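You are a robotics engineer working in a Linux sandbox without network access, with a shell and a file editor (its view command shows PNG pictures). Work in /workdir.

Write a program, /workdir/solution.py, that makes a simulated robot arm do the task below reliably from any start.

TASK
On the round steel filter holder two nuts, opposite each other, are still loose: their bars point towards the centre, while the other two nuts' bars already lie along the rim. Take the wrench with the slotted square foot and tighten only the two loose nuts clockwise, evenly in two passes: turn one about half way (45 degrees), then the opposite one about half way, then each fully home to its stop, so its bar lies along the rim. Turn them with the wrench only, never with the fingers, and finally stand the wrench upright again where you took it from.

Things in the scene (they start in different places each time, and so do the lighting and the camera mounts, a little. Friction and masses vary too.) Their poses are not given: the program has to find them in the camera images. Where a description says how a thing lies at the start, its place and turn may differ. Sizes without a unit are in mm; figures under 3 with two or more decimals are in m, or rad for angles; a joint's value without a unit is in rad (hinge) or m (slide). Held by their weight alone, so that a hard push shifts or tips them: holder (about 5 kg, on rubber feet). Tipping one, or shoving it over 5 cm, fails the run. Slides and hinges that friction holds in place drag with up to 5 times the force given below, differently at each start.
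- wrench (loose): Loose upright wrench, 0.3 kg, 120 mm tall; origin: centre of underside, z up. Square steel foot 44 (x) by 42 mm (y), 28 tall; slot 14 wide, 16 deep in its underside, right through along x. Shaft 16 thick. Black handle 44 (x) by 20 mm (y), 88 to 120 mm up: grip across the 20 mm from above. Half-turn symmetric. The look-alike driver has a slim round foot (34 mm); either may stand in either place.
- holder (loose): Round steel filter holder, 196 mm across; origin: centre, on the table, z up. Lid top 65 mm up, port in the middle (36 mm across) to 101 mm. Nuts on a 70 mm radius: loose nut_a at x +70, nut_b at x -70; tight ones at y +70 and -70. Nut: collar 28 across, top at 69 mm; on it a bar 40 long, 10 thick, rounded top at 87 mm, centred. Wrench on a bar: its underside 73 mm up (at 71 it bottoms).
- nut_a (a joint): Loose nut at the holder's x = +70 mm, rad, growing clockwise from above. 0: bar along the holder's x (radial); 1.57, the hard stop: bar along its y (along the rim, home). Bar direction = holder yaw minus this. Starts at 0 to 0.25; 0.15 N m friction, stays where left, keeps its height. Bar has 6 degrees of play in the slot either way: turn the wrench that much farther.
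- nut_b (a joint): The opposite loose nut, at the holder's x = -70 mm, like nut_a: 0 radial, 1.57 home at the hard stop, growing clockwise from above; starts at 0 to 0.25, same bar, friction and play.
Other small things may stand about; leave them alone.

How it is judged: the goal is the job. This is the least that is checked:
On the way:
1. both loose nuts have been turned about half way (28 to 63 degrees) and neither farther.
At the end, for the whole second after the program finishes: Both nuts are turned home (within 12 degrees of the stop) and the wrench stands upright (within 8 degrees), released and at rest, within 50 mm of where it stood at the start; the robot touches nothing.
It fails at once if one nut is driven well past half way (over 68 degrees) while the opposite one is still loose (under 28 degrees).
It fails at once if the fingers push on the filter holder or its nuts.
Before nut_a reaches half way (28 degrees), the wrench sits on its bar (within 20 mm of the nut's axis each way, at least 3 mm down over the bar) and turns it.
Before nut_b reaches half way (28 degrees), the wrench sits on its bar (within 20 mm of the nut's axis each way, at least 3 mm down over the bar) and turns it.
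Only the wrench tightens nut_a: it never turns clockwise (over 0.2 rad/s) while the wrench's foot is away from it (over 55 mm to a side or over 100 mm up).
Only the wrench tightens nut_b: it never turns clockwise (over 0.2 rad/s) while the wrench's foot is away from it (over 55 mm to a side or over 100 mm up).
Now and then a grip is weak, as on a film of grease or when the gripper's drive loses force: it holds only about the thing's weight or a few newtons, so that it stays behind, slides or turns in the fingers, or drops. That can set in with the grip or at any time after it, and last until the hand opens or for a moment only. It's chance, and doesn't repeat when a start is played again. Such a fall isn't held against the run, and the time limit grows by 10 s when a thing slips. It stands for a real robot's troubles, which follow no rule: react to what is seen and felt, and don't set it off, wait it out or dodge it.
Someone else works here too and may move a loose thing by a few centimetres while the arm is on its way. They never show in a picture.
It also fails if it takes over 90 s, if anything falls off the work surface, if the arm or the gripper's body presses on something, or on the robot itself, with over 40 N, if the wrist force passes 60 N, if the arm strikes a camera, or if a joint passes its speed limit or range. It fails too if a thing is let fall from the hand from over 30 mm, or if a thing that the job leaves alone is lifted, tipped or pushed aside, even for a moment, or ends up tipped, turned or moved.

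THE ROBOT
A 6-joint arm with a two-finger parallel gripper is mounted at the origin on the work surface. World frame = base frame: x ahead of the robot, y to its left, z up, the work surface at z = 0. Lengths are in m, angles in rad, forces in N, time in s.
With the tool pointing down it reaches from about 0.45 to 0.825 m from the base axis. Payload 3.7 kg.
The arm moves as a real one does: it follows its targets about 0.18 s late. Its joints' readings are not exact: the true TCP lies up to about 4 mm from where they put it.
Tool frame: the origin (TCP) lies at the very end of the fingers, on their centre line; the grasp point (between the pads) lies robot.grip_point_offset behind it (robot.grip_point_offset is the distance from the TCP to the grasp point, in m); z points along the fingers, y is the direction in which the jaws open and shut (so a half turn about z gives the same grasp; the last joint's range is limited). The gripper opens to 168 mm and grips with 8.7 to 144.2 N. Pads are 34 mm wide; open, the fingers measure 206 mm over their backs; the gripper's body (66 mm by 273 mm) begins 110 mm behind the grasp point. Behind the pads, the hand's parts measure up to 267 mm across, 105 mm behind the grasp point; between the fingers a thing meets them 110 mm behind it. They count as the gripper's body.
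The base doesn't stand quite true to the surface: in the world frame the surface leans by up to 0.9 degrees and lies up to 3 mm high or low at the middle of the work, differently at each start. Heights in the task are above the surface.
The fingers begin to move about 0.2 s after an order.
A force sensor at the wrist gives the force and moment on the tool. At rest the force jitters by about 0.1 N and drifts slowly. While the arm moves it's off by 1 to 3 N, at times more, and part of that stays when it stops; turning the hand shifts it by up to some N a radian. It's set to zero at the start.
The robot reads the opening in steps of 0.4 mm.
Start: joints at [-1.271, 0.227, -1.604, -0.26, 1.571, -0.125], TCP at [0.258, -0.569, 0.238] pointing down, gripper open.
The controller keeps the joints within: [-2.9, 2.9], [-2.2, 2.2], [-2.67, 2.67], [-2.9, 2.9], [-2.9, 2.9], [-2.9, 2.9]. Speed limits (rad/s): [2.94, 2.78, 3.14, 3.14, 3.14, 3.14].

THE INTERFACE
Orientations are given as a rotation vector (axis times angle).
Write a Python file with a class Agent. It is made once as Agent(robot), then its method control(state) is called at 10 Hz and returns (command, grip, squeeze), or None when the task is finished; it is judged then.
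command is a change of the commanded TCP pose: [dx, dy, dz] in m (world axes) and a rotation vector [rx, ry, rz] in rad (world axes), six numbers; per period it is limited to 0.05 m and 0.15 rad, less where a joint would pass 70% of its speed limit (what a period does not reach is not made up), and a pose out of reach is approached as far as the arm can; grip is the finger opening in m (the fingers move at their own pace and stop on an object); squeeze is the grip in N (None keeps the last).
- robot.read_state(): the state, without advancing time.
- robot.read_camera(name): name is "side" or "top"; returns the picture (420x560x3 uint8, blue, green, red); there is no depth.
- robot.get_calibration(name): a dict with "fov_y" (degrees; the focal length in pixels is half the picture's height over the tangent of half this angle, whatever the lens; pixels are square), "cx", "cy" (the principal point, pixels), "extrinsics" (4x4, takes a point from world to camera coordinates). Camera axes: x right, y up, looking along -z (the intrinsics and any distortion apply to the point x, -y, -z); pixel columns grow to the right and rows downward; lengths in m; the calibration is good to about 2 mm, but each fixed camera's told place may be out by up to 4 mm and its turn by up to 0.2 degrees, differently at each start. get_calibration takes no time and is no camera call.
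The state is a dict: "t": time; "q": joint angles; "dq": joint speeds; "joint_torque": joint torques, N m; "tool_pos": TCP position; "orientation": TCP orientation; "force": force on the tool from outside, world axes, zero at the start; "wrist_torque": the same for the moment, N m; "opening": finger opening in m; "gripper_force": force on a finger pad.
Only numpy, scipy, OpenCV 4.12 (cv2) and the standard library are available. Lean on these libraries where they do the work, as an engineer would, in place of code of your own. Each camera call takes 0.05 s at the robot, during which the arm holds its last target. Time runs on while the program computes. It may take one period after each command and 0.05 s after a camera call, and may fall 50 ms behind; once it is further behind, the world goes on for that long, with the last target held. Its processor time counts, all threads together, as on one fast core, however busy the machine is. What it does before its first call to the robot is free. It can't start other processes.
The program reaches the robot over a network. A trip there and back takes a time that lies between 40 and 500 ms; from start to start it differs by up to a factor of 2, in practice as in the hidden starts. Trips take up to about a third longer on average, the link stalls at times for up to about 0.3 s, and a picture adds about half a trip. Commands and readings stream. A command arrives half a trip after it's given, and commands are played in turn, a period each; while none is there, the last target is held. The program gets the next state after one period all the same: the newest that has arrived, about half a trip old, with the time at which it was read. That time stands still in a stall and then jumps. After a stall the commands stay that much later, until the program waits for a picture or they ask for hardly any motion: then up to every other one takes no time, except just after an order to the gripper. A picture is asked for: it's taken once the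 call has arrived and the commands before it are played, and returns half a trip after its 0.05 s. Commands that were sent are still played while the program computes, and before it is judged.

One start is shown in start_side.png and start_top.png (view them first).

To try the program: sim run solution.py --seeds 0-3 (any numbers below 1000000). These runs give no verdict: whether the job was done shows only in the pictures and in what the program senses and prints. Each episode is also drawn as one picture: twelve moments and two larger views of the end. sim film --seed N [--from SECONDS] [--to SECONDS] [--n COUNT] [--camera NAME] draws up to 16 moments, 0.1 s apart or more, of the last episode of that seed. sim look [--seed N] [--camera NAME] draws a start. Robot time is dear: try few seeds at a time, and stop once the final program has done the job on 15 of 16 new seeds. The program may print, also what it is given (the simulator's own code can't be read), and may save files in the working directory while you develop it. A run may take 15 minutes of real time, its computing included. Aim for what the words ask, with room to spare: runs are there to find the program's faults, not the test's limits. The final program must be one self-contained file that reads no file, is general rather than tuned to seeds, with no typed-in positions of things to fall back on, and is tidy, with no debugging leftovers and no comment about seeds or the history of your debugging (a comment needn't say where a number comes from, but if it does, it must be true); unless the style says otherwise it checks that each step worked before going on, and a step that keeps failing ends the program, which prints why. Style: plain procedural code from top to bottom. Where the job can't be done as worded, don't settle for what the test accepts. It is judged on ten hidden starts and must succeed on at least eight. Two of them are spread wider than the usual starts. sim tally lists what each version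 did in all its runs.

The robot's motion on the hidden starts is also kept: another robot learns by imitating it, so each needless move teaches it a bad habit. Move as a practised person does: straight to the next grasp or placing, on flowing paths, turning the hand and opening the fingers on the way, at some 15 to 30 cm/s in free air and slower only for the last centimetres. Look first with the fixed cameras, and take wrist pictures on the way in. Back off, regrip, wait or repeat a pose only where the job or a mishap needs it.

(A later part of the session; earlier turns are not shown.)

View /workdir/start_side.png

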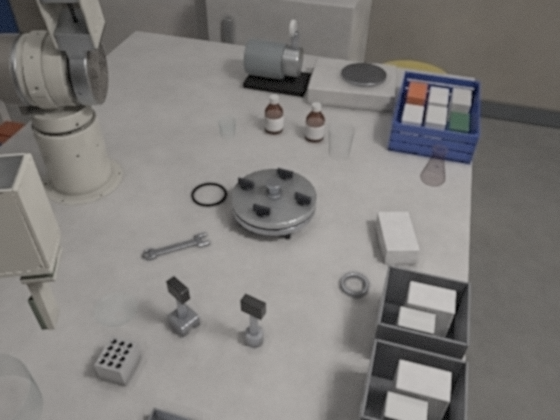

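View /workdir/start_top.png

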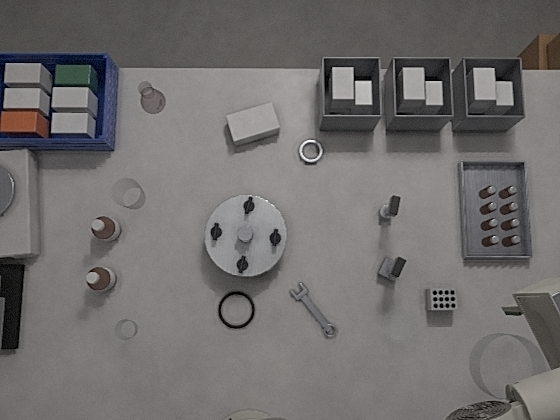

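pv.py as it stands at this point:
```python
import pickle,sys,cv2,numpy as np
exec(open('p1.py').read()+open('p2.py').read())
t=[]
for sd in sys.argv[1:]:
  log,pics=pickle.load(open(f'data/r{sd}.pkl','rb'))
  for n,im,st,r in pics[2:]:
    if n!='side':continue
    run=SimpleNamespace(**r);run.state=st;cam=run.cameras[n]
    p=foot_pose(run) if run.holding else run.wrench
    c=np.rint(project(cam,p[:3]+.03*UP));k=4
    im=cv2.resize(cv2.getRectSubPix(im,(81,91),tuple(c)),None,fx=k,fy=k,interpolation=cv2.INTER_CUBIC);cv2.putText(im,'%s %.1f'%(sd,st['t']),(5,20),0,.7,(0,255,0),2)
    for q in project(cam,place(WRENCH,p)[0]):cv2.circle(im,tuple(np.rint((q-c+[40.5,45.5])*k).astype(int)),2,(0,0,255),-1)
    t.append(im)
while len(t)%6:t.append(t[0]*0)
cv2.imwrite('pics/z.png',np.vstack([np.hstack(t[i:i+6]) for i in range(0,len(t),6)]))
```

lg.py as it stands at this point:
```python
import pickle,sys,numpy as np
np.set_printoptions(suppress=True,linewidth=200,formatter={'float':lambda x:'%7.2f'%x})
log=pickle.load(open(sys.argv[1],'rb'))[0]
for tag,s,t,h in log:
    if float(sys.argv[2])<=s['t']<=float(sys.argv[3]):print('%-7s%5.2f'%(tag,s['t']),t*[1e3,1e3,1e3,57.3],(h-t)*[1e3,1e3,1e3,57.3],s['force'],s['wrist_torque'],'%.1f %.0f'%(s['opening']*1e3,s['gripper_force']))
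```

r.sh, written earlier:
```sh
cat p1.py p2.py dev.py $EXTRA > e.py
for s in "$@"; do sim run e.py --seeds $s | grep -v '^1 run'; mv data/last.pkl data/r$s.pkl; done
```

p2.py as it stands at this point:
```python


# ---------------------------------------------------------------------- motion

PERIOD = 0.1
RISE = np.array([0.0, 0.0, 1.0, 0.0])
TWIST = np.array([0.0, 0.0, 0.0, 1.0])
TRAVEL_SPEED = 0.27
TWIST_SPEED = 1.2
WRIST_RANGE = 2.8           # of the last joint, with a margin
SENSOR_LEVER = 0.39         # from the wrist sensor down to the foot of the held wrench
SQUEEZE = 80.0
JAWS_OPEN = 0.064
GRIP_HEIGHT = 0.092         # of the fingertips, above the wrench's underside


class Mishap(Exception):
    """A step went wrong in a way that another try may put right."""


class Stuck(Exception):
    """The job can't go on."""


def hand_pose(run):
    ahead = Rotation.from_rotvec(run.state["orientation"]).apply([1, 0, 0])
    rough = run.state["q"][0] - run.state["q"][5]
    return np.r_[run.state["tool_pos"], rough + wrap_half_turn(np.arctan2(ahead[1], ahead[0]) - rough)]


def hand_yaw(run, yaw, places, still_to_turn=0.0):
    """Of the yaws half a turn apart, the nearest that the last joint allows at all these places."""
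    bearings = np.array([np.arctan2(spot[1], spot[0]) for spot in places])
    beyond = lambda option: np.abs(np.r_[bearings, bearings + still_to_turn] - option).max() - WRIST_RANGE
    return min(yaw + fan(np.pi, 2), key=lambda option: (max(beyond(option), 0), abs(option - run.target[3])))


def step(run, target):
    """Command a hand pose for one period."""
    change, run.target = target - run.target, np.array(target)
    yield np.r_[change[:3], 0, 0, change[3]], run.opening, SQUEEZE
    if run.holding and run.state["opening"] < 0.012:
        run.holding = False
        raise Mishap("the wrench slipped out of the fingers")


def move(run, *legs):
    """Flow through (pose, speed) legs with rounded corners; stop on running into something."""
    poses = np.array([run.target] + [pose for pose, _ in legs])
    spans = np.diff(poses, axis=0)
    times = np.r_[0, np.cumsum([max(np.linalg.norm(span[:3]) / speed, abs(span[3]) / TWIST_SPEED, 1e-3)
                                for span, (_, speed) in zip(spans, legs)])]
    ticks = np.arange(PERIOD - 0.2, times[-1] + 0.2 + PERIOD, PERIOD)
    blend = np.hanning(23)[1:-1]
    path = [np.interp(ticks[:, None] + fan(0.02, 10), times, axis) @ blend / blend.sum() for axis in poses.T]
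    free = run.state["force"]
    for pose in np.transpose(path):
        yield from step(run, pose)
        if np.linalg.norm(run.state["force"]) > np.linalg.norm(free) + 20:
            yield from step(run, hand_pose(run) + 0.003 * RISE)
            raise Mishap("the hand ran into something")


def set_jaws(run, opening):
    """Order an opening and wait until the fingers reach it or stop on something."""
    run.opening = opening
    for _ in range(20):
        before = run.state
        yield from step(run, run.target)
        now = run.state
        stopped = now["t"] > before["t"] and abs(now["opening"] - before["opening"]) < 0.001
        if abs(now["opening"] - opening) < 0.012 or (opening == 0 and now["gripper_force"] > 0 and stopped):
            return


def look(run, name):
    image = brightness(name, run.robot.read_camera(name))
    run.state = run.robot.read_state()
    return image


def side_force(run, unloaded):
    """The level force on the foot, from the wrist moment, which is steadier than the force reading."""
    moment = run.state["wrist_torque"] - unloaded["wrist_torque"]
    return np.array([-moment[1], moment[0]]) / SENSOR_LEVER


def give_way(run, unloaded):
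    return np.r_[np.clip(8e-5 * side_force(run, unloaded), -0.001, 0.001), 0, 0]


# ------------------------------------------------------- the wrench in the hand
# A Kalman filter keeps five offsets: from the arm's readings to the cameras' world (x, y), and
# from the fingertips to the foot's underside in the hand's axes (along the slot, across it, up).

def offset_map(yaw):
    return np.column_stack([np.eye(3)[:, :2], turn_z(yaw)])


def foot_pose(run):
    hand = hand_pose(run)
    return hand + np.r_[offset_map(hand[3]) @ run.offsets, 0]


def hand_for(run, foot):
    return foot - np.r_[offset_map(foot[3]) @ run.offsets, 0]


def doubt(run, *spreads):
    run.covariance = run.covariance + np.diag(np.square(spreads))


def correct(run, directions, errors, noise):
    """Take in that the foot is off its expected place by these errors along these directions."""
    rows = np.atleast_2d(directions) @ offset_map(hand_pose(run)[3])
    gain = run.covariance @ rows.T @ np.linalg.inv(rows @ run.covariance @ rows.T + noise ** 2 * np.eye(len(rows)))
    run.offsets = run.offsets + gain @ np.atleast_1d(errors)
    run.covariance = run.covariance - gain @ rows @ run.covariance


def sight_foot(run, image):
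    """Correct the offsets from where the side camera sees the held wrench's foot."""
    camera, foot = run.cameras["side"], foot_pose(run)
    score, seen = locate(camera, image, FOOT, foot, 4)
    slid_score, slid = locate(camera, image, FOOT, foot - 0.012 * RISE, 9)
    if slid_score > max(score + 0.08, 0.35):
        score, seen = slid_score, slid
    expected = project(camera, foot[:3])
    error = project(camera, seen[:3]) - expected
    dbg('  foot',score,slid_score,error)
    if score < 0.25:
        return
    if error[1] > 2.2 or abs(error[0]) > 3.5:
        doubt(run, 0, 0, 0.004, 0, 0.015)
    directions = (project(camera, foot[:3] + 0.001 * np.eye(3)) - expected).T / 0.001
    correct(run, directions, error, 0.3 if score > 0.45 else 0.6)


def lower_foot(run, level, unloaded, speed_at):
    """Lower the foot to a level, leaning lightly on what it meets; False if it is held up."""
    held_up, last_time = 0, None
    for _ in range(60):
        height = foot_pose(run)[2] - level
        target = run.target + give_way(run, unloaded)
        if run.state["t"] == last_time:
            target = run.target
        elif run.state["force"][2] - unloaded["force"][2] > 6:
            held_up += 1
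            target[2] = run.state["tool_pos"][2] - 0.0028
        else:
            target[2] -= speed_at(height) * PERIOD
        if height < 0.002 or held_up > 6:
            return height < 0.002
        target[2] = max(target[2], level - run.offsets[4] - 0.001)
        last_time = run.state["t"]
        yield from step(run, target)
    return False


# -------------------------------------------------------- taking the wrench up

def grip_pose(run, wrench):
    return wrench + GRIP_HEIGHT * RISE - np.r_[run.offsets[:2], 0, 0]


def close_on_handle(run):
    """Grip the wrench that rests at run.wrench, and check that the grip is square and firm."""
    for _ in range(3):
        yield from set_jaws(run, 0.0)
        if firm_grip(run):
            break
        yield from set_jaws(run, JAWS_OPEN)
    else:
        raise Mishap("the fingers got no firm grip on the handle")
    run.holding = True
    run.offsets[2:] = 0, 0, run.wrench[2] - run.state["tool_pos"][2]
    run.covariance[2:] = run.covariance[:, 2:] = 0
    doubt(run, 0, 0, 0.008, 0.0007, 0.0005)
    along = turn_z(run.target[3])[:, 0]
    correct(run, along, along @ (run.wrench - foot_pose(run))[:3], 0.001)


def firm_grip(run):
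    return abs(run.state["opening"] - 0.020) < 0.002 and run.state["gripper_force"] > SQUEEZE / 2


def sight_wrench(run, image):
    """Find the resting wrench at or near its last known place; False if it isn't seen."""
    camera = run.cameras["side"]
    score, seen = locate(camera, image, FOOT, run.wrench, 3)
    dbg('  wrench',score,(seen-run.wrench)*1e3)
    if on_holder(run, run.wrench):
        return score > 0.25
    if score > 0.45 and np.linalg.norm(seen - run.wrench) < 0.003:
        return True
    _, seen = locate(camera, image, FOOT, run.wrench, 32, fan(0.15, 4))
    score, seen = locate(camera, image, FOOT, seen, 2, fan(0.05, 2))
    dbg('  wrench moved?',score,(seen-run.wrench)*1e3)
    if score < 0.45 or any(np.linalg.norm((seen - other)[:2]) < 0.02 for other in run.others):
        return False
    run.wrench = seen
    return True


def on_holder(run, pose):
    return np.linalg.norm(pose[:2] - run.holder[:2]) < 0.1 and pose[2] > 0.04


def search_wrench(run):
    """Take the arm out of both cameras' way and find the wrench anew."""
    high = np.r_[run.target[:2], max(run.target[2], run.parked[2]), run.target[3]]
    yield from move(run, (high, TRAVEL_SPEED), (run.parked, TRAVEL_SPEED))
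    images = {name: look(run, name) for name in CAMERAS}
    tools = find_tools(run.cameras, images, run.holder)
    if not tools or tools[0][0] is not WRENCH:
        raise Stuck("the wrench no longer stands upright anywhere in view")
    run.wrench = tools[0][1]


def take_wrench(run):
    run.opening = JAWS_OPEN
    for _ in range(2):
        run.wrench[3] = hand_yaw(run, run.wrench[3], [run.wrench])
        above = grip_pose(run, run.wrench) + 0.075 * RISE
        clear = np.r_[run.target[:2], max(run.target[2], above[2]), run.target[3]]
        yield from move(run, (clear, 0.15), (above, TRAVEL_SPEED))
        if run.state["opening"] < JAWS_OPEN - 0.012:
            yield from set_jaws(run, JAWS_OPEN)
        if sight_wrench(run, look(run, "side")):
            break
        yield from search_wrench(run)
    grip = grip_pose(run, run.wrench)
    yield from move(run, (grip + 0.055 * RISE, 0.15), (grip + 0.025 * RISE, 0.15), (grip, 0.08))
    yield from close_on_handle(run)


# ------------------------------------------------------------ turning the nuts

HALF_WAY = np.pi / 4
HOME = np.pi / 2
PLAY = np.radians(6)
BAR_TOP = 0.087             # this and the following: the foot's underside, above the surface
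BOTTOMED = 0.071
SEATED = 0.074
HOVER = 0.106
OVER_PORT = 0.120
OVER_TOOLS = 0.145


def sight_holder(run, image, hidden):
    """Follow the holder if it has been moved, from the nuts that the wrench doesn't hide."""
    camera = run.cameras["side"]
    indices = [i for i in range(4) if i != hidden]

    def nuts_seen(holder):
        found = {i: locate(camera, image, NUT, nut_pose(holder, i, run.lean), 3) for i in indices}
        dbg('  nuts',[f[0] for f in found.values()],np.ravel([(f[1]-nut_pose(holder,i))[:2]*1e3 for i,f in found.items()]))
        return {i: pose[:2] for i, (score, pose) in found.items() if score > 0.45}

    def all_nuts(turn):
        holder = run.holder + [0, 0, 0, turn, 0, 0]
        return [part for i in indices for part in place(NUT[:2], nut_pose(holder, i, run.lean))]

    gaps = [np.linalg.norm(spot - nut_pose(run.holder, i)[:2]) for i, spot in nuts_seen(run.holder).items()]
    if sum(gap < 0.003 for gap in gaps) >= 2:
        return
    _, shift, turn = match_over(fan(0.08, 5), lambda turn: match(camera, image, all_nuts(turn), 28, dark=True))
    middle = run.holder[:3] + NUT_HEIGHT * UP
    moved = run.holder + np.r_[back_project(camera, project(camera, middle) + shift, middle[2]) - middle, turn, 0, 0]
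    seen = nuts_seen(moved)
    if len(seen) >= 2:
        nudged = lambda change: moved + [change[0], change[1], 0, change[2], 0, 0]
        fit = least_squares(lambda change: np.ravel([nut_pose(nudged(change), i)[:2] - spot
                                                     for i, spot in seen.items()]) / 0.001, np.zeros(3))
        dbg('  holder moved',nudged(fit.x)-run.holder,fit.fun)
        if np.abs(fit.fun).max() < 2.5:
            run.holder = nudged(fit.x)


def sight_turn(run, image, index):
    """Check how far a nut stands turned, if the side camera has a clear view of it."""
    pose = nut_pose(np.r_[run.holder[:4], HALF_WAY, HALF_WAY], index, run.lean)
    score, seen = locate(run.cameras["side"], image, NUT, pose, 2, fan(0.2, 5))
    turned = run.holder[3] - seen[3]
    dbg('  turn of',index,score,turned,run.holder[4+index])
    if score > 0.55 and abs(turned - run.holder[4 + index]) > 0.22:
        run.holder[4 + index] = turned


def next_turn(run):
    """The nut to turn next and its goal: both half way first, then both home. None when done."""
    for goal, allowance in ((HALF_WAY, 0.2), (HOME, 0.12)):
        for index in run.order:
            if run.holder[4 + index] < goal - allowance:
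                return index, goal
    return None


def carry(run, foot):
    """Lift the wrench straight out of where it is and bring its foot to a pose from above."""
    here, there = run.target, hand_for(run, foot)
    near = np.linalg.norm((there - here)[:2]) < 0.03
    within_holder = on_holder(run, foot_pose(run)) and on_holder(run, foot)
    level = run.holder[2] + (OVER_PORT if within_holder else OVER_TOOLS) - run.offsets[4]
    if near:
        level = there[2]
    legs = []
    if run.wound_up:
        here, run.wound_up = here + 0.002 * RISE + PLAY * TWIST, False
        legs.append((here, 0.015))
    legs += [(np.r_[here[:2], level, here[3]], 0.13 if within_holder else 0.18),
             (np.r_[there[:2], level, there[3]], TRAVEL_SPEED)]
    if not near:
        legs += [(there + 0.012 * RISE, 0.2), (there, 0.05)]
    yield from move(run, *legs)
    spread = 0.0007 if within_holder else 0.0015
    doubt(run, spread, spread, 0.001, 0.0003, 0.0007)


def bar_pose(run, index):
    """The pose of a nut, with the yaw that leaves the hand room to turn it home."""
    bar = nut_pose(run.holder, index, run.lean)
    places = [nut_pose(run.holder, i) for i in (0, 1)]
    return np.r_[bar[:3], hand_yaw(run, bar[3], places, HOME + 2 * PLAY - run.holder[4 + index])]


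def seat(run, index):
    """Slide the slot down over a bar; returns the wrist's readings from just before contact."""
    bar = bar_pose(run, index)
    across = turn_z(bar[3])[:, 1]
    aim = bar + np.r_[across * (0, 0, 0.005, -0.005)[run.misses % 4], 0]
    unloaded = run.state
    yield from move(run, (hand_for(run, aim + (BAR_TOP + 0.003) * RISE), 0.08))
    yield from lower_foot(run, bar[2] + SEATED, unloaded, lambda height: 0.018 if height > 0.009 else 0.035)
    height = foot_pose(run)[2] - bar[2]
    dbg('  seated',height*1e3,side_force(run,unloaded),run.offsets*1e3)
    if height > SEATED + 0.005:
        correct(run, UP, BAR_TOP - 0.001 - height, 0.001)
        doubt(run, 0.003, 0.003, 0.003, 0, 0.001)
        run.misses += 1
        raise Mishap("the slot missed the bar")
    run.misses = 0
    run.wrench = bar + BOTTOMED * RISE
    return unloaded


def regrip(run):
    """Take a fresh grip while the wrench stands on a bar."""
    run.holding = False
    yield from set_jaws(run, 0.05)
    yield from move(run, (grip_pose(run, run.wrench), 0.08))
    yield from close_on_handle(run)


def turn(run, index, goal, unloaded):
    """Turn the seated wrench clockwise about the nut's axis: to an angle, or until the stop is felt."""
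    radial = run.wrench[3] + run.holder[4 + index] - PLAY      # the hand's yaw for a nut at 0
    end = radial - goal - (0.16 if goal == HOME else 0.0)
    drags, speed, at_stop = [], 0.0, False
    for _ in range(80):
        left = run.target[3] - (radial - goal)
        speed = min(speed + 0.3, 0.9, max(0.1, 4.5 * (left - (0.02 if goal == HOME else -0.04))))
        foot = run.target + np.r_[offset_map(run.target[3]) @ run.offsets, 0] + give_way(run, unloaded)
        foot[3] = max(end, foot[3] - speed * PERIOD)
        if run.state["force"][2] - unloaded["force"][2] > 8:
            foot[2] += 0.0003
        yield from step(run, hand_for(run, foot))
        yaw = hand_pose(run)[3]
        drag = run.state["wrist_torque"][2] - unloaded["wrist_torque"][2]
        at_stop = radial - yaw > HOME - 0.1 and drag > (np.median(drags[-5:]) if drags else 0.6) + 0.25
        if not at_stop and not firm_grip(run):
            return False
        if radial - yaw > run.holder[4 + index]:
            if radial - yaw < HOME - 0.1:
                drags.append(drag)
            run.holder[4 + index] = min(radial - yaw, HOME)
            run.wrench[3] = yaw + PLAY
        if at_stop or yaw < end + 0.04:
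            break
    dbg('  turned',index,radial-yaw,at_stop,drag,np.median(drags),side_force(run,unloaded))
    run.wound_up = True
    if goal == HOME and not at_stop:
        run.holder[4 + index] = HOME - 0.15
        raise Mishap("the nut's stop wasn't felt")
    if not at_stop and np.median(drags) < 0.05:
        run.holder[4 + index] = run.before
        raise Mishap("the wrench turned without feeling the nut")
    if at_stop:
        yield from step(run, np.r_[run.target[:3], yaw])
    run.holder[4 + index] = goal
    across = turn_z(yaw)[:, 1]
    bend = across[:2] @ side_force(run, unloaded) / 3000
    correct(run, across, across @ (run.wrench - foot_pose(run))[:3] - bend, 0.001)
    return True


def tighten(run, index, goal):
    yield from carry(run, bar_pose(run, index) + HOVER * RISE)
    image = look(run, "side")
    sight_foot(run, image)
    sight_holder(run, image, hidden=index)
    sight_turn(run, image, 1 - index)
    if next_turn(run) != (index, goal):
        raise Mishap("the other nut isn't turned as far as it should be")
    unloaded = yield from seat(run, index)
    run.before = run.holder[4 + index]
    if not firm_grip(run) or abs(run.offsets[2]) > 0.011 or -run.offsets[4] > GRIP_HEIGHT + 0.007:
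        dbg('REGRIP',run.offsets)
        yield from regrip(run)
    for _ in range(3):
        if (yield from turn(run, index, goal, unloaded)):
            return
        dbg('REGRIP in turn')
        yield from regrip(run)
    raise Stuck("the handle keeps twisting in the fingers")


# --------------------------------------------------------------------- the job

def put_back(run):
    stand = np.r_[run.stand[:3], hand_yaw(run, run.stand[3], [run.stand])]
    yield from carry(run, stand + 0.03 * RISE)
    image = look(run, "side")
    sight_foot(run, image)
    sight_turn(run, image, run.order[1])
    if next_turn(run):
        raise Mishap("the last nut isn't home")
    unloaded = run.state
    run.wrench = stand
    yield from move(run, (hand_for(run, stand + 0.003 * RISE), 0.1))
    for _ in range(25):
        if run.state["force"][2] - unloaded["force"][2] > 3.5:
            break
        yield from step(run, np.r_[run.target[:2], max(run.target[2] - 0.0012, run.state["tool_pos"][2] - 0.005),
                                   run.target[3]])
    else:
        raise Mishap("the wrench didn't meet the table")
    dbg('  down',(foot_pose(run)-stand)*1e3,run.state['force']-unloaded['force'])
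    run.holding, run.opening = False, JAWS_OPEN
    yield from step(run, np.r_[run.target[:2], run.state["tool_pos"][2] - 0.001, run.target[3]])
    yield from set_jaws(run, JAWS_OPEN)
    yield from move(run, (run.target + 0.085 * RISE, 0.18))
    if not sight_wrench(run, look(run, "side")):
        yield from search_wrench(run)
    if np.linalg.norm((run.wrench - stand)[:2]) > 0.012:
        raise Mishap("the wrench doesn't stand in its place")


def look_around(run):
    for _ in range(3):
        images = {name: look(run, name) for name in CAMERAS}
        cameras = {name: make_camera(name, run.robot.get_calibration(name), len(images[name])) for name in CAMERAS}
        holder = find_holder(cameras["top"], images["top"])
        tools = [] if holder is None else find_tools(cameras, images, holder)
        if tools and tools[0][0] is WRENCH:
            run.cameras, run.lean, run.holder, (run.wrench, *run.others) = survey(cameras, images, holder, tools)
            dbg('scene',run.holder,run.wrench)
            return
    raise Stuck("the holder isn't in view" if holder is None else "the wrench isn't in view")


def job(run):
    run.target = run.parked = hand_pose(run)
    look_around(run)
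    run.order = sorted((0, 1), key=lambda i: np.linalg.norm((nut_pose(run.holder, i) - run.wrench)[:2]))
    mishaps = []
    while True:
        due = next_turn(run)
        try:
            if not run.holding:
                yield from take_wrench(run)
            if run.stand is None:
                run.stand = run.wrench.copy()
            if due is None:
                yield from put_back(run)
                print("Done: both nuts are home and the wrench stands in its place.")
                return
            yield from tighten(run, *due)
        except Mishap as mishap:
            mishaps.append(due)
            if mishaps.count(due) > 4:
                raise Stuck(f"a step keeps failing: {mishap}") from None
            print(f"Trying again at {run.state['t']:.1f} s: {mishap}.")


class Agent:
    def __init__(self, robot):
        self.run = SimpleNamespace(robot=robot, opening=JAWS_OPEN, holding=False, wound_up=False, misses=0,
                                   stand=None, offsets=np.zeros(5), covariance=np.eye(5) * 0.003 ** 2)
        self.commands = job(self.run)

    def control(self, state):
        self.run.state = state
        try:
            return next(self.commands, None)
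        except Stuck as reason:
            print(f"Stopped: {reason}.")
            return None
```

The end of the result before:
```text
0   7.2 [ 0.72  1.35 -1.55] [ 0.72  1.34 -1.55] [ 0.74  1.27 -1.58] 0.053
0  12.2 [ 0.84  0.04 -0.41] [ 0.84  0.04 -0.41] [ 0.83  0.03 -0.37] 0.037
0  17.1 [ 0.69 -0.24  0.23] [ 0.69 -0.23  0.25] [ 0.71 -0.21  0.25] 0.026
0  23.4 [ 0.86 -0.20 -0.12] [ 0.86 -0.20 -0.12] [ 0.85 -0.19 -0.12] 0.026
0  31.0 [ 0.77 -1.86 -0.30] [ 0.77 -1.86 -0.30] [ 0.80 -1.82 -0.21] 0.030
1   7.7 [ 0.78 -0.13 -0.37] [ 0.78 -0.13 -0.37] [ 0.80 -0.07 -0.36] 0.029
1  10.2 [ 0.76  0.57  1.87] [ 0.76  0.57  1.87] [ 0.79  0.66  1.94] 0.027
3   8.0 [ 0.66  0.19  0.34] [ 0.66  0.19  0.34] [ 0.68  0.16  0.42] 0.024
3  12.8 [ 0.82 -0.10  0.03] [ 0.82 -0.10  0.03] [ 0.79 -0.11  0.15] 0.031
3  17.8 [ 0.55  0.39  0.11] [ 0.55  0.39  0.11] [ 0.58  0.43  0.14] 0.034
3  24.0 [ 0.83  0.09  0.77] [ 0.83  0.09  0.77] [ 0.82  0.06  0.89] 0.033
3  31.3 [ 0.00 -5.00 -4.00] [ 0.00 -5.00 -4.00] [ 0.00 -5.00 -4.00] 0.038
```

```bash
cd /workdir; python3 - <<'E'
s=open('p2.py').read()
a=s.index('def sight_foot');b=s.index('# -------------------------------------------------------- taking')
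s=s[:a]+'''def sight_foot(run, image):
    """Correct the offsets from where the side camera sees the held wrench's foot."""
    camera, foot = run.cameras["side"], foot_pose(run)
    lid, port = place([LID, PORT], run.holder)
    nuts = [part for i in range(4) for part in place(NUT[:2], nut_pose(run.holder, i, run.lean))]
    score, error = match_between(camera, image, foot_parts(camera, foot), [nuts, [lid], [port]],
                                 place(HAND, hand_pose(run)), fan(1, 6), np.arange(-5, 12))
    dbg('  foot',score,error)
    if score < 0.5:
        return
    if error[1] > 2.2 or abs(error[0]) > 3.5:       # it has slid or swung in the fingers
        doubt(run, 0, 0, 0.005, 0, 0.015 if error[1] > 2.2 else 0)
    directions = (project(camera, foot[:3] + 0.001 * np.eye(3)) - project(camera, foot[:3])).T / 0.001
    correct(run, directions, error, 0.3 if score > 0.65 else 0.5)


def lower_foot(run, aim, contact, unloaded, firmly):
    """Lower the foot to a pose, slowly around the level at which it may first touch.

    With firmly, it leans on what it meets and gives way sideways; without, it stops at a touch.
    Returns whether something carries the wrench.
    """
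    goal = hand_for(run, aim)
    touches, last_time = 0, None
    for _ in range(70):
        if run.state["t"] == last_time:
            yield from step(run, run.target)
            continue
        last_time, height = run.state["t"], run.state["tool_pos"][2]
        gap = run.target[2] + run.offsets[4] - contact
        touching = run.state["force"][2] - unloaded["force"][2] > (6.0 if firmly or gap > 0.003 else 3.5)
        touches += touching
        if touches > (6 if firmly else 0) or height < goal[2] + 0.002:
            return touching
        goal += give_way(run, unloaded)
        target = run.target + np.clip(goal - run.target, -np.array([0.003, 0.003, 0, 0.05]), [0.003, 0.003, 0, 0.05])
        speed = np.clip(6 * (gap - 0.002), 0.018, 0.07) if gap > -0.010 else 0.035
        target[2] = height - 0.002 if touching else max(target[2] - speed * PERIOD, goal[2] - 0.001)
        yield from step(run, target)
    return False


'''+s[b:]
a=s.index('    yield from move(run, (hand_for(run, aim + (BAR_TOP');b=s.index('    height = foot_pose(run)[2] - bar[2]')
s=s[:a]+'''    if np.linalg.norm((hand_for(run, aim) - run.target)[:2]) > 0.010:
        yield from move(run, (hand_for(run, aim + HOVER * RISE), 0.12))
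    yield from lower_foot(run, aim + SEATED * RISE, bar[2] + BAR_TOP, unloaded, firmly=True)
'''+s[b:]
a=s.index('    unloaded = run.state\n    run.wrench = stand');b=s.index("    run.holding, run.opening = False, JAWS_OPEN")
s=s[:a]+'''    run.wrench = stand
    if not (yield from lower_foot(run, stand - 0.012 * RISE, stand[2], run.state, firmly=False)):
        raise Mishap("the wrench didn't meet the table")
    dbg('  down',(foot_pose(run)-stand)*1e3)
'''+s[b:]
open('p2.py','w').write(s)
E
bash r.sh 1 2 4 5 6 7 > o.txt; grep -v -e nuts -e drawn -e printed o.txt
```

```text
seed 1: ran (35.27 s, 1.29 s of it while the program computed)
  peaks (forces smoothed over 0.04 s; joint_speed as a share of its limit): {'wrist_N': 22.05, 'joint_speed': 0.32}
    0.3 scene [ 0.588  0.046 -0.002  0.708  0.21   0.065] [ 0.582 -0.36  -0.     0.061]
    2.9   wrench 0.562 [-0.85 -1.65  0.    0.  ]
    7.9   foot 0.776 [-0.132 -0.347]
    7.9   turn of 0. 0.444 0.163 0.21
    9.4   seated 75.19 [-0.045  0.005] [ -0.71   0.69   0.13   0.06 -93.02]
    10.7   turned 1. 0.751 0. 0.683 0.724 [ 1.87 -1.33]
    12.5   foot 0.714 [-0.065 -0.339]
    12.5   turn of 1. 0.709 0.769 0.785
    14.0   seated 75.42 [-0.006  0.049] [ -0.17   1.75  -0.75   0.16 -92.8 ]
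    15.2   turned 0. 0.763 0. 0.513 0.551 [ 0.04 -1.6 ]
    17.1   foot 0.853 [ 0.046 -0.293]
    17.1   turn of 0. 0.423 0.78 0.785
    18.7   seated 74.44 [0.055 0.658] [  0.55   2.33  -1.52   0.25 -92.53]
    21.0   turned 1. 1.61 1. 0.97 0.711 [-2.76 -1.96]
    23.2   foot 0.836 [0.052 0.247]
    23.2   turn of 1. 0.539 1.59 1.57
    24.6   seated 75.55 [0.083 0.036] [  1.37   2.09  -2.16   0.36 -92.77]
    26.9   turned 0. 1.61 1. 1.01 0.557 [1.6  1.03]
    30.7   foot 0.413 [-0.22  9.1 ]
    30.7   turn of 0. 0.402 1.31 1.57
    31.7   down [ 0.88 -1.04  0.31 -0.03]
    33.4   wrench 0.47 [ 1.64 -4.45  0.    0.  ]
    33.4   wrench moved? 0.477 [ 1.66 -4.41  0.   -7.01]
    33.5 final top [0.72 1.61 0.79 1.59]
    33.8 final side [0.42 1.29 0.17 1.88]
seed 2: ran (35.01 s, 0.99 s of it while the program computed)
  peaks (forces smoothed over 0.04 s; joint_speed as a share of its limit): {'wrist_N': 28.32, 'joint_speed': 0.49}
    0.3 scene [ 0.595 -0.041  0.    -0.538  0.136  0.104] [ 0.625 -0.317 -0.001 -0.502]
    3.2   wrench 0.544 [0.809 0.246 0.    0.   ]
    7.7   foot 0.815 [ 1.17 -1.97]
    7.7   turn of 1. 0.724 0.12 0.104
    9.2   seated 74.45 [-0.023  0.052] [  2.24   4.54  -1.46   0.22 -91.83]
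    10.5   turned 0. 0.761 0. 0.634 0.674 [-3.41 -2.04]
    12.3   foot 0.76 [ 0.444 -0.015]
    12.3   turn of 0. 0.829 0.806 0.785
    13.8   seated 74.61 [0.047 0.037] [  6.07   2.44  -5.33   0.38 -91.96]
    15.1   turned 1. 0.761 0. 0.482 0.511 [-1.45 -0.92]
    17.0   foot 0.811 [-0.044 -0.379]
    17.0   turn of 1. 0.841 0.761 0.785
    18.4   seated 74.44 [ 0.028 -0.034] [  6.23   2.66  -5.93   0.26 -91.81]
    20.8   turned 0. 1.61 1. 1. 0.667 [ 1.73 -0.88]
    23.1   foot 0.776 [ 0.076 -0.06 ]
    23.1   turn of 0. 0.828 1.54 1.57
    24.6   seated 74.41 [0.032 0.021] [  6.46   2.02  -6.4    0.39 -91.52]
    26.9   turned 1. 1.6 1. 0.814 0.54 [-1.43 -0.54]
    30.3   foot 0.655 [-0.219  0.596]
    30.3   turn of 1. 0.191 -0.104 1.57
    31.5   down [ 0.848 -0.788  0.704  0.043]
    33.2   wrench 0.548 [ 2.79 -2.3   0.    0.  ]
    33.2   wrench moved? 0.556 [ 2.78 -2.31  0.   12.21]
    33.3 final top [0.75 1.58 0.76 1.58]
    33.5 final side [0.46 1.52 0.35 1.53]
seed 4: ran (33.93 s, 1.02 s of it while the program computed)
  peaks (forces smoothed over 0.04 s; joint_speed as a share of its limit): {'wrist_N': 17.95, 'joint_speed': 0.45}
    0.2 scene [ 0.571 -0.047 -0.    -0.862  0.196  0.242] [ 0.653 -0.258 -0.002 -0.442]
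    3.2   wrench 0.604 [-0.462 -0.763  0.     0.   ]
    7.4   foot 0.663 [ 0.19 -2.3 ]
    7.4   turn of 1. 0.506 0.241 0.242
    8.8   seated 74.51 [-0.013 -0.068] [  0.11   4.07  -2.34  -0.11 -92.28]
    10.0   turned 0. 0.766 0. 0.597 0.633 [-2.47 -0.1 ]
    11.9   foot 0.739 [-0.199  0.7  ]
    11.9   turn of 0. 0.677 0.767 0.785
    13.3   seated 75.96 [0.06  0.034] [  1.24   1.33  -3.98  -0.11 -92.68]
    14.5   turned 1. 0.762 0. 0.236 0.253 [-3.1  -0.31]
    16.4   foot 0.663 [-0.985  0.283]
    16.4   turn of 1. 0.519 0.769 0.785
    17.9   seated 74.49 [-0.022  0.025] [  0.42   0.83  -3.    -0.04 -92.37]
    20.2   turned 0. 1.61 1. 1.01 0.628 [-0.515 -0.464]
    22.3   foot 0.836 [ 0.002 -0.16 ]
    22.3   turn of 0. 0.706 1.62 1.57
    23.7   seated 74.64 [-0.051 -0.019] [  0.36   0.19  -3.51   0.09 -91.94]
    25.9   turned 1. 1.6 1. 0.588 0.26 [ 0.768 -0.368]
    29.6   foot 0.685 [0.97  0.791]
    29.6   turn of 1. 0.032 1.79 1.57
    30.5   down [ 0.56 -0.69  1.14  0.03]
    32.1   wrench 0.604 [ 1.93 -2.13  0.    0.  ]
    32.2 final top [0.88 1.58 0.88 1.57]
    32.5 final side [0.25 1.2  0.27 1.18]
seed 5: ran (34.16 s, 0.91 s of it while the program computed)
  peaks (forces smoothed over 0.04 s; joint_speed as a share of its limit): {'wrist_N': 36.0, 'joint_speed': 0.38}
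    0.4 scene [ 0.529  0.034  0.    -0.084  0.228  0.217] [ 0.46  -0.307 -0.003 -0.165]
    2.7   wrench 0.771 [0.191 0.018 0.    0.   ]
    7.7   foot 0.764 [-0.014 -0.496]
    7.7   turn of 0. 0.775 0.336 0.228
    9.2   seated 74.22 [0.047 0.091] [ -0.02   1.24  -0.48   0.05 -92.08]
    10.4   turned 1. 0.752 0. 0.683 0.701 [-3.67 -0.5 ]
    12.3   foot 0.755 [-0.157  0.077]
    12.3   turn of 1. 0.633 0.832 0.785
    13.8   seated 74.41 [ 0.113 -0.032] [  2.65   0.72  -3.54   0.11 -92.38]
    14.9   turned 0. 0.747 0. 0.433 0.476 [-0.6   1.02]
    16.8   foot 0.837 [-0.072 -0.004]
    16.8   turn of 0. 0.846 0.82 0.785
    18.2   seated 74.23 [-0.003  0.045] [  2.59   0.75  -3.59   0.09 -92.39]
    20.4   turned 1. 1.61 1. 1.04 0.736 [-3.81  2.56]
    22.6   foot 0.825 [0.017 0.194]
    22.6   turn of 1. 0.659 1.52 1.57
    24.0   seated 75.6 [0.13  0.059] [  3.74  -0.99  -4.76   0.29 -92.07]
    26.2   turned 0. 1.6 1. 0.786 0.484 [-1.79  4.02]
    29.6   foot 0.746 [-2.63 -0.1 ]
    29.6   turn of 0. 0.837 1.53 1.57
    30.5   down [ 0.78 -0.88  1.32 -0.08]
    32.4   wrench 0.766 [ 2.02 -1.59  0.    0.  ]
    32.5 final top [0.84 1.56 0.8  1.57]
    32.7 final side [0.83 1.56 0.61 1.52]
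seed 6: stopped at 10.62 s: the force at the wrist passed 60 N (10.62 s, 0.34 s of it while the program computed)
  peaks (forces smoothed over 0.04 s; joint_speed as a share of its limit): {'wrist_N': 61.2, 'joint_speed': 0.16}
    0.3 scene [ 0.555 -0.113  0.    -0.209  0.245  0.204] [ 0.513 -0.269  0.     0.068]
    2.8   wrench 0.337 [-0.089 -0.292  0.     0.   ]
    2.8   wrench moved? 0.465 [ 56.08  14.51   0.   128.21]
    Trying again at 8.4 s: the fingers got no firm grip on the handle.
    9.5   wrench 0.405 [ 0.61 -2.42  0.    0.  ]
    9.5   wrench moved? 0.571 [ 44.82  -3.03   0.   -18.11]
seed 7: ran (35.25 s, 1.06 s of it while the program computed)
  peaks (forces smoothed over 0.04 s; joint_speed as a share of its limit): {'wrist_N': 21.27, 'joint_speed': 0.41}
    0.2 scene [ 0.609  0.15   0.001 -0.572  0.127  0.136] [ 0.623 -0.298 -0.003  0.545]
    3.0   wrench 0.593 [0.533 0.627 0.    0.   ]
    8.2   foot 0.699 [ 0.707 -0.122]
    8.2   turn of 1. 0.405 0.163 0.136
    9.7   seated 74.65 [0.021 0.013] [  0.79   1.09   0.78   0.08 -92.43]
    10.9   turned 0. 0.748 0. 0.464 0.513 [-3.45 -2.01]
    12.9   foot 0.542 [-0.003  0.015]
    12.9   turn of 0. 0.472 0.887 0.785
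    14.4   seated 74.47 [-0.006 -0.026] [  1.28   0.62   0.2    0.22 -92.45]
    15.6   turned 1. 0.746 0. 0.311 0.343 [-1.69 -1.82]
    17.4   foot 0.733 [-0.213 -0.066]
    17.4   turn of 1. 0.41 0.934 0.785
    18.9   seated 74.64 [-0.01 -0.08] [  0.94   0.8    0.25   0.13 -92.45]
    21.1   turned 0. 1.6 1. 0.816 0.519 [-0.5  -1.15]
    23.3   foot 0.623 [-0.141  0.215]
    23.3   turn of 0. 0.34 1.6 1.57
    24.7   seated 74.63 [0.012 0.019] [  0.81   0.9    0.52   0.09 -92.62]
    26.9   turned 1. 1.6 1. 0.724 0.345 [-0.173 -0.131]
    30.7   foot 0.598 [ 0.609 -0.145]
    30.7   turn of 1. 0.173 1.79 1.57
    31.8   down [ 0.988 -0.98  -0.353  0.017]
    33.4   wrench 0.564 [ 1.95 -3.14  0.    0.  ]
    33.4   wrench moved? 0.612 [  2.16  -3.09   0.   -11.3 ]
    33.5 final top [0.72 1.59 0.71 1.57]
    33.8 final side [0.32 1.12 0.12 1.77]
```

```bash
cd /workdir; python3 pv.py 6 1 5; python3 lg.py data/r5.pkl 18.2 21.5;python3 lg.py data/r5.pkl 29.8 32
```

View /workdir/pics/z.png

```text
       18.23 [ 458.58   35.99  165.67  -51.53] [  -0.02   -0.19    1.23    1.71] [  -0.62   -0.54   -2.82] [  -0.02    0.05    0.01] 19.8 79
       18.33 [ 458.41   35.87  165.67  -54.97] [   0.04   -0.06    0.11    5.15] [  -0.18   -0.04   -2.90] [   0.00    0.02   -0.01] 19.8 79
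       18.43 [ 458.15   35.71  165.67  -60.12] [   0.55    0.08    0.20    9.91] [   0.50   -0.14   -2.41] [  -0.01   -0.00   -0.01] 19.8 79
       18.54 [ 457.86   35.57  165.67  -65.28] [   0.76    0.22    0.09   13.25] [   0.67   -0.55   -3.23] [  -0.01    0.01   -0.00] 19.8 79
       18.63 [ 457.49   35.41  165.67  -70.44] [   0.91    0.40   -0.16   15.54] [  -1.61   -0.93   -1.63] [  -0.27    0.40    0.41] 19.8 79
       18.73 [ 456.95   35.22  165.67  -75.59] [   1.26    0.59   -0.22   16.51] [  -2.58   -2.02    1.06] [  -0.53    1.16    0.73] 19.8 79
       18.84 [ 456.29   35.04  165.67  -80.75] [   1.60    0.72   -0.23   16.44] [  -4.25   -1.38    1.59] [  -0.61    1.72    0.75] 19.8 79
       18.94 [ 455.55   34.92  165.67  -85.91] [   1.96    0.75   -0.24   16.55] [  -4.51   -1.10    1.50] [  -0.49    2.06    0.73] 19.8 79
       19.04 [ 454.83   34.91  165.67  -91.06] [   2.20    0.63   -0.24   16.59] [  -5.15   -0.12    1.41] [  -0.06    2.01    0.74] 19.8 79
       19.12 [ 454.27   34.97  165.67  -94.94] [   2.28    0.54   -0.23   16.18] [  -3.46    0.07   -0.15] [   0.14    1.59    0.74] 19.8 79
       19.24 [ 453.99   35.04  165.67  -97.06] [   1.83    0.49   -0.19   12.30] [  -0.75    0.52   -1.63] [   0.25    0.77    0.72] 19.8 79
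       19.33 [ 453.90   35.11  165.67  -98.24] [   1.37    0.48   -0.16    9.07] [   0.26    0.16   -3.98] [   0.26    0.14    0.70] 19.8 79
       19.43 [ 453.95   35.18  165.67  -98.88] [   0.83    0.49   -0.12    5.86] [   2.30   -0.20   -4.74] [   0.27   -0.41    0.66] 19.8 79
       19.54 [ 454.06   35.26  165.67  -99.45] [   0.39    0.49   -0.09    3.65] [   3.25    0.71   -6.15] [   0.31   -0.70    0.66] 19.8 80
       19.64 [ 454.21   35.35  165.67 -100.03] [   0.08    0.43   -0.10    2.63] [   3.49    1.49   -6.12] [   0.39   -0.84    0.66] 19.8 80
       19.74 [ 454.40   35.47  165.67 -100.60] [  -0.23    0.32   -0.09    2.18] [   4.05    1.21   -6.29] [   0.49   -1.04    0.65] 19.8 80
       19.84 [ 454.57   35.63  165.67 -101.17] [  -0.45    0.11   -0.10    1.98] [   3.40    1.67   -5.90] [   0.70   -0.97    0.67] 19.8 80
       19.93 [ 454.73   35.80  165.67 -101.74] [  -0.63   -0.07   -0.12    1.94] [   3.52    1.51   -5.09] [   0.78   -0.88    0.66] 19.8 80
       20.04 [ 454.85   35.99  165.67 -102.32] [  -0.76   -0.26   -0.13    1.84] [   2.92    1.88   -4.65] [   0.85   -0.72    0.67] 19.8 80
       20.14 [ 454.93   36.21  165.67 -102.89] [  -0.81   -0.47   -0.09    1.81] [   2.19    2.56   -6.68] [   0.99   -0.52    0.69] 19.8 79
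       20.24 [ 454.85   36.45  165.67 -103.46] [  -0.56   -0.73   -0.10    1.78] [   0.07    2.93   -5.16] [   1.10    0.26    0.69] 19.8 79
       20.33 [ 454.60   36.68  165.67 -104.04] [  -0.13   -0.90   -0.13    1.82] [  -2.02    2.53   -2.85] [   1.05    1.10    0.81] 19.8 79
       20.44 [ 454.60   36.68  165.67 -102.79] [  -0.04   -0.75   -0.13    0.00] [  -3.22    2.12   -1.85] [   0.97    1.53    1.03] 19.8 79
       20.53 [ 454.60   36.68  165.72 -102.63] [  -0.07   -0.61   -0.18   -0.65] [  -2.93    1.56   -1.69] [   0.79    1.50    1.24] 19.8 80
       20.62 [ 454.60   36.68  166.28 -101.37] [  -0.09   -0.50   -0.73   -2.07] [  -2.63    1.04   -1.96] [   0.60    1.39    1.28] 19.8 80
       20.73 [ 454.60   36.68  169.36  -98.97] [  -0.11   -0.49   -3.81   -4.14] [  -2.50    0.26   -1.95] [   0.41    1.28    0.96] 19.8 79
       20.84 [ 454.60   36.68  177.39  -97.20] [  -0.11   -0.54  -11.82   -5.30] [  -1.79    0.08   -3.22] [   0.19    1.11    0.48] 19.8 79
       20.93 [ 454.61   36.68  189.34  -96.79] [  -0.25   -0.55  -23.12   -4.57] [   0.67   -0.38   -3.72] [   0.00    0.19    0.01] 19.8 79
       21.03 [ 456.16   36.55  201.37  -96.28] [  -1.64   -0.43  -31.74   -3.30] [   0.81   -0.31   -2.78] [  -0.00   -0.03   -0.02] 19.8 79
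       21.13 [ 464.38   35.86  209.26  -93.58] [  -9.93    0.26  -32.70   -4.53] [   1.54   -0.62   -3.59] [  -0.01   -0.00   -0.02] 19.8 79
       21.23 [ 481.11   34.47  211.88  -88.08] [ -25.82    1.59  -24.48   -9.13] [   1.63    0.14   -2.68] [   0.01    0.02   -0.04] 19.8 79
       21.33 [ 501.75   32.74  212.07  -81.31] [ -43.19    3.01  -12.52  -14.70] [   1.33    1.28   -0.60] [  -0.00    0.18   -0.02] 19.8 79
       21.44 [ 522.69   30.99  212.07  -74.43] [ -54.74    3.96   -1.57  -18.51] [  -0.32   -0.96   -2.38] [   0.01    0.24   -0.05] 19.8 79
       29.83 [ 456.16 -303.96   98.03 -189.48] [  -3.22   -2.42   21.43   -0.06] [   0.34   -2.10   -1.17] [  -0.13   -0.01    0.01] 19.8 79
       29.93 [ 456.17 -303.97   93.45 -189.48] [  -1.73   -1.88   20.88   -0.08] [   1.28   -1.96   -1.73] [  -0.09   -0.08    0.03] 19.8 79
       30.03 [ 456.19 -303.96   91.62 -189.48] [  -0.78   -0.66   14.90   -0.03] [   1.90   -1.78   -2.77] [  -0.01   -0.12    0.05] 19.8 79
       30.12 [ 456.20 -303.95   89.82 -189.48] [  -0.69    0.07    9.82   -0.00] [   1.61   -0.52   -3.74] [  -0.03   -0.07    0.05] 19.8 79
       30.24 [ 456.20 -303.95   88.02 -189.48] [  -0.68    0.26    5.94   -0.01] [   1.41   -0.76   -3.29] [  -0.03   -0.05    0.03] 19.8 79
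       30.33 [ 456.21 -303.94   86.22 -189.48] [  -0.33   -0.04    5.89   -0.01] [   1.65   -0.83   -2.63] [  -0.03   -0.08    0.04] 19.8 79
       30.43 [ 456.22 -303.94   84.42 -189.48] [   0.11   -0.37    6.46   -0.01] [   1.65   -1.25   -2.25] [  -0.05   -0.08    0.04] 19.8 79
       30.54 [ 456.22 -303.94   88.72 -189.48] [   0.74   -0.88    1.00   -0.00] [  -1.77    1.49   15.50] [   1.20    1.39    0.06] 19.8 79
       30.54 [ 456.22 -303.94   88.72 -189.48] [   0.74   -0.88    1.00   -0.00] [  -1.77    1.49   15.50] [   1.20    1.39    0.06] 19.8 79
       30.73 [ 456.22 -303.94   88.72 -189.48] [   2.66   -2.65    0.68    0.00] [  -5.44    2.65   34.44] [   1.84    2.84    0.10] 19.8 80
       30.83 [ 456.22 -303.94   88.72 -189.48] [   2.68   -2.64    0.72    0.00] [  -3.28    1.73   31.71] [   1.57    2.06    0.08] 19.8 80
       30.94 [ 456.22 -303.94   88.72 -189.48] [   1.29   -1.36    0.49   -0.00] [   1.28   -1.57   -0.15] [  -0.17   -0.12    0.03] 23.2 0
       31.03 [ 456.22 -303.94   88.72 -189.48] [   0.49   -0.64    0.05   -0.00] [   1.86   -1.27    0.37] [  -0.05   -0.09    0.05] 35.5 0
       31.13 [ 456.22 -303.94   88.72 -189.48] [   0.15   -0.34   -0.15   -0.00] [   1.21   -1.22   -0.02] [  -0.06   -0.08    0.04] 50.9 0
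       31.23 [ 456.22 -303.94   89.36 -189.48] [   0.04   -0.19   -0.80   -0.00] [   1.30   -1.46    0.06] [  -0.08   -0.06    0.02] 62.1 0
       31.34 [ 456.22 -303.94   94.58 -189.48] [  -0.01   -0.15   -5.93   -0.00] [   1.44   -1.35    0.31] [  -0.08   -0.07    0.02] 64.0 0
       31.43 [ 456.22 -303.94  107.36 -189.48] [  -0.02   -0.13  -18.65   -0.00] [   1.43   -1.16    0.03] [  -0.08   -0.07    0.03] 64.0 0
       31.53 [ 456.22 -303.94  124.72 -189.48] [  -0.13   -0.04  -35.98   -0.00] [   1.50   -1.57    0.42] [  -0.11   -0.08    0.02] 64.0 0
       31.63 [ 456.22 -303.94  142.70 -189.48] [  -0.81    0.58  -53.52   -0.00] [   1.02   -1.41   -1.28] [  -0.06   -0.05    0.02] 64.0 0
       31.73 [ 456.22 -303.94  159.28 -189.48] [  -1.22    0.94  -65.66   -0.00] [   2.02   -1.18   -1.59] [  -0.09   -0.06    0.02] 64.0 0
       31.84 [ 456.22 -303.94  170.01 -189.48] [  -0.85    0.61  -64.09   -0.00] [   2.18   -1.41   -0.30] [  -0.08   -0.09    0.03] 64.0 0
       31.93 [ 456.22 -303.94  173.48 -189.48] [  -0.28    0.11  -52.73   -0.00] [   2.91   -0.67   -1.09] [  -0.06   -0.09    0.05] 64.0 0
```

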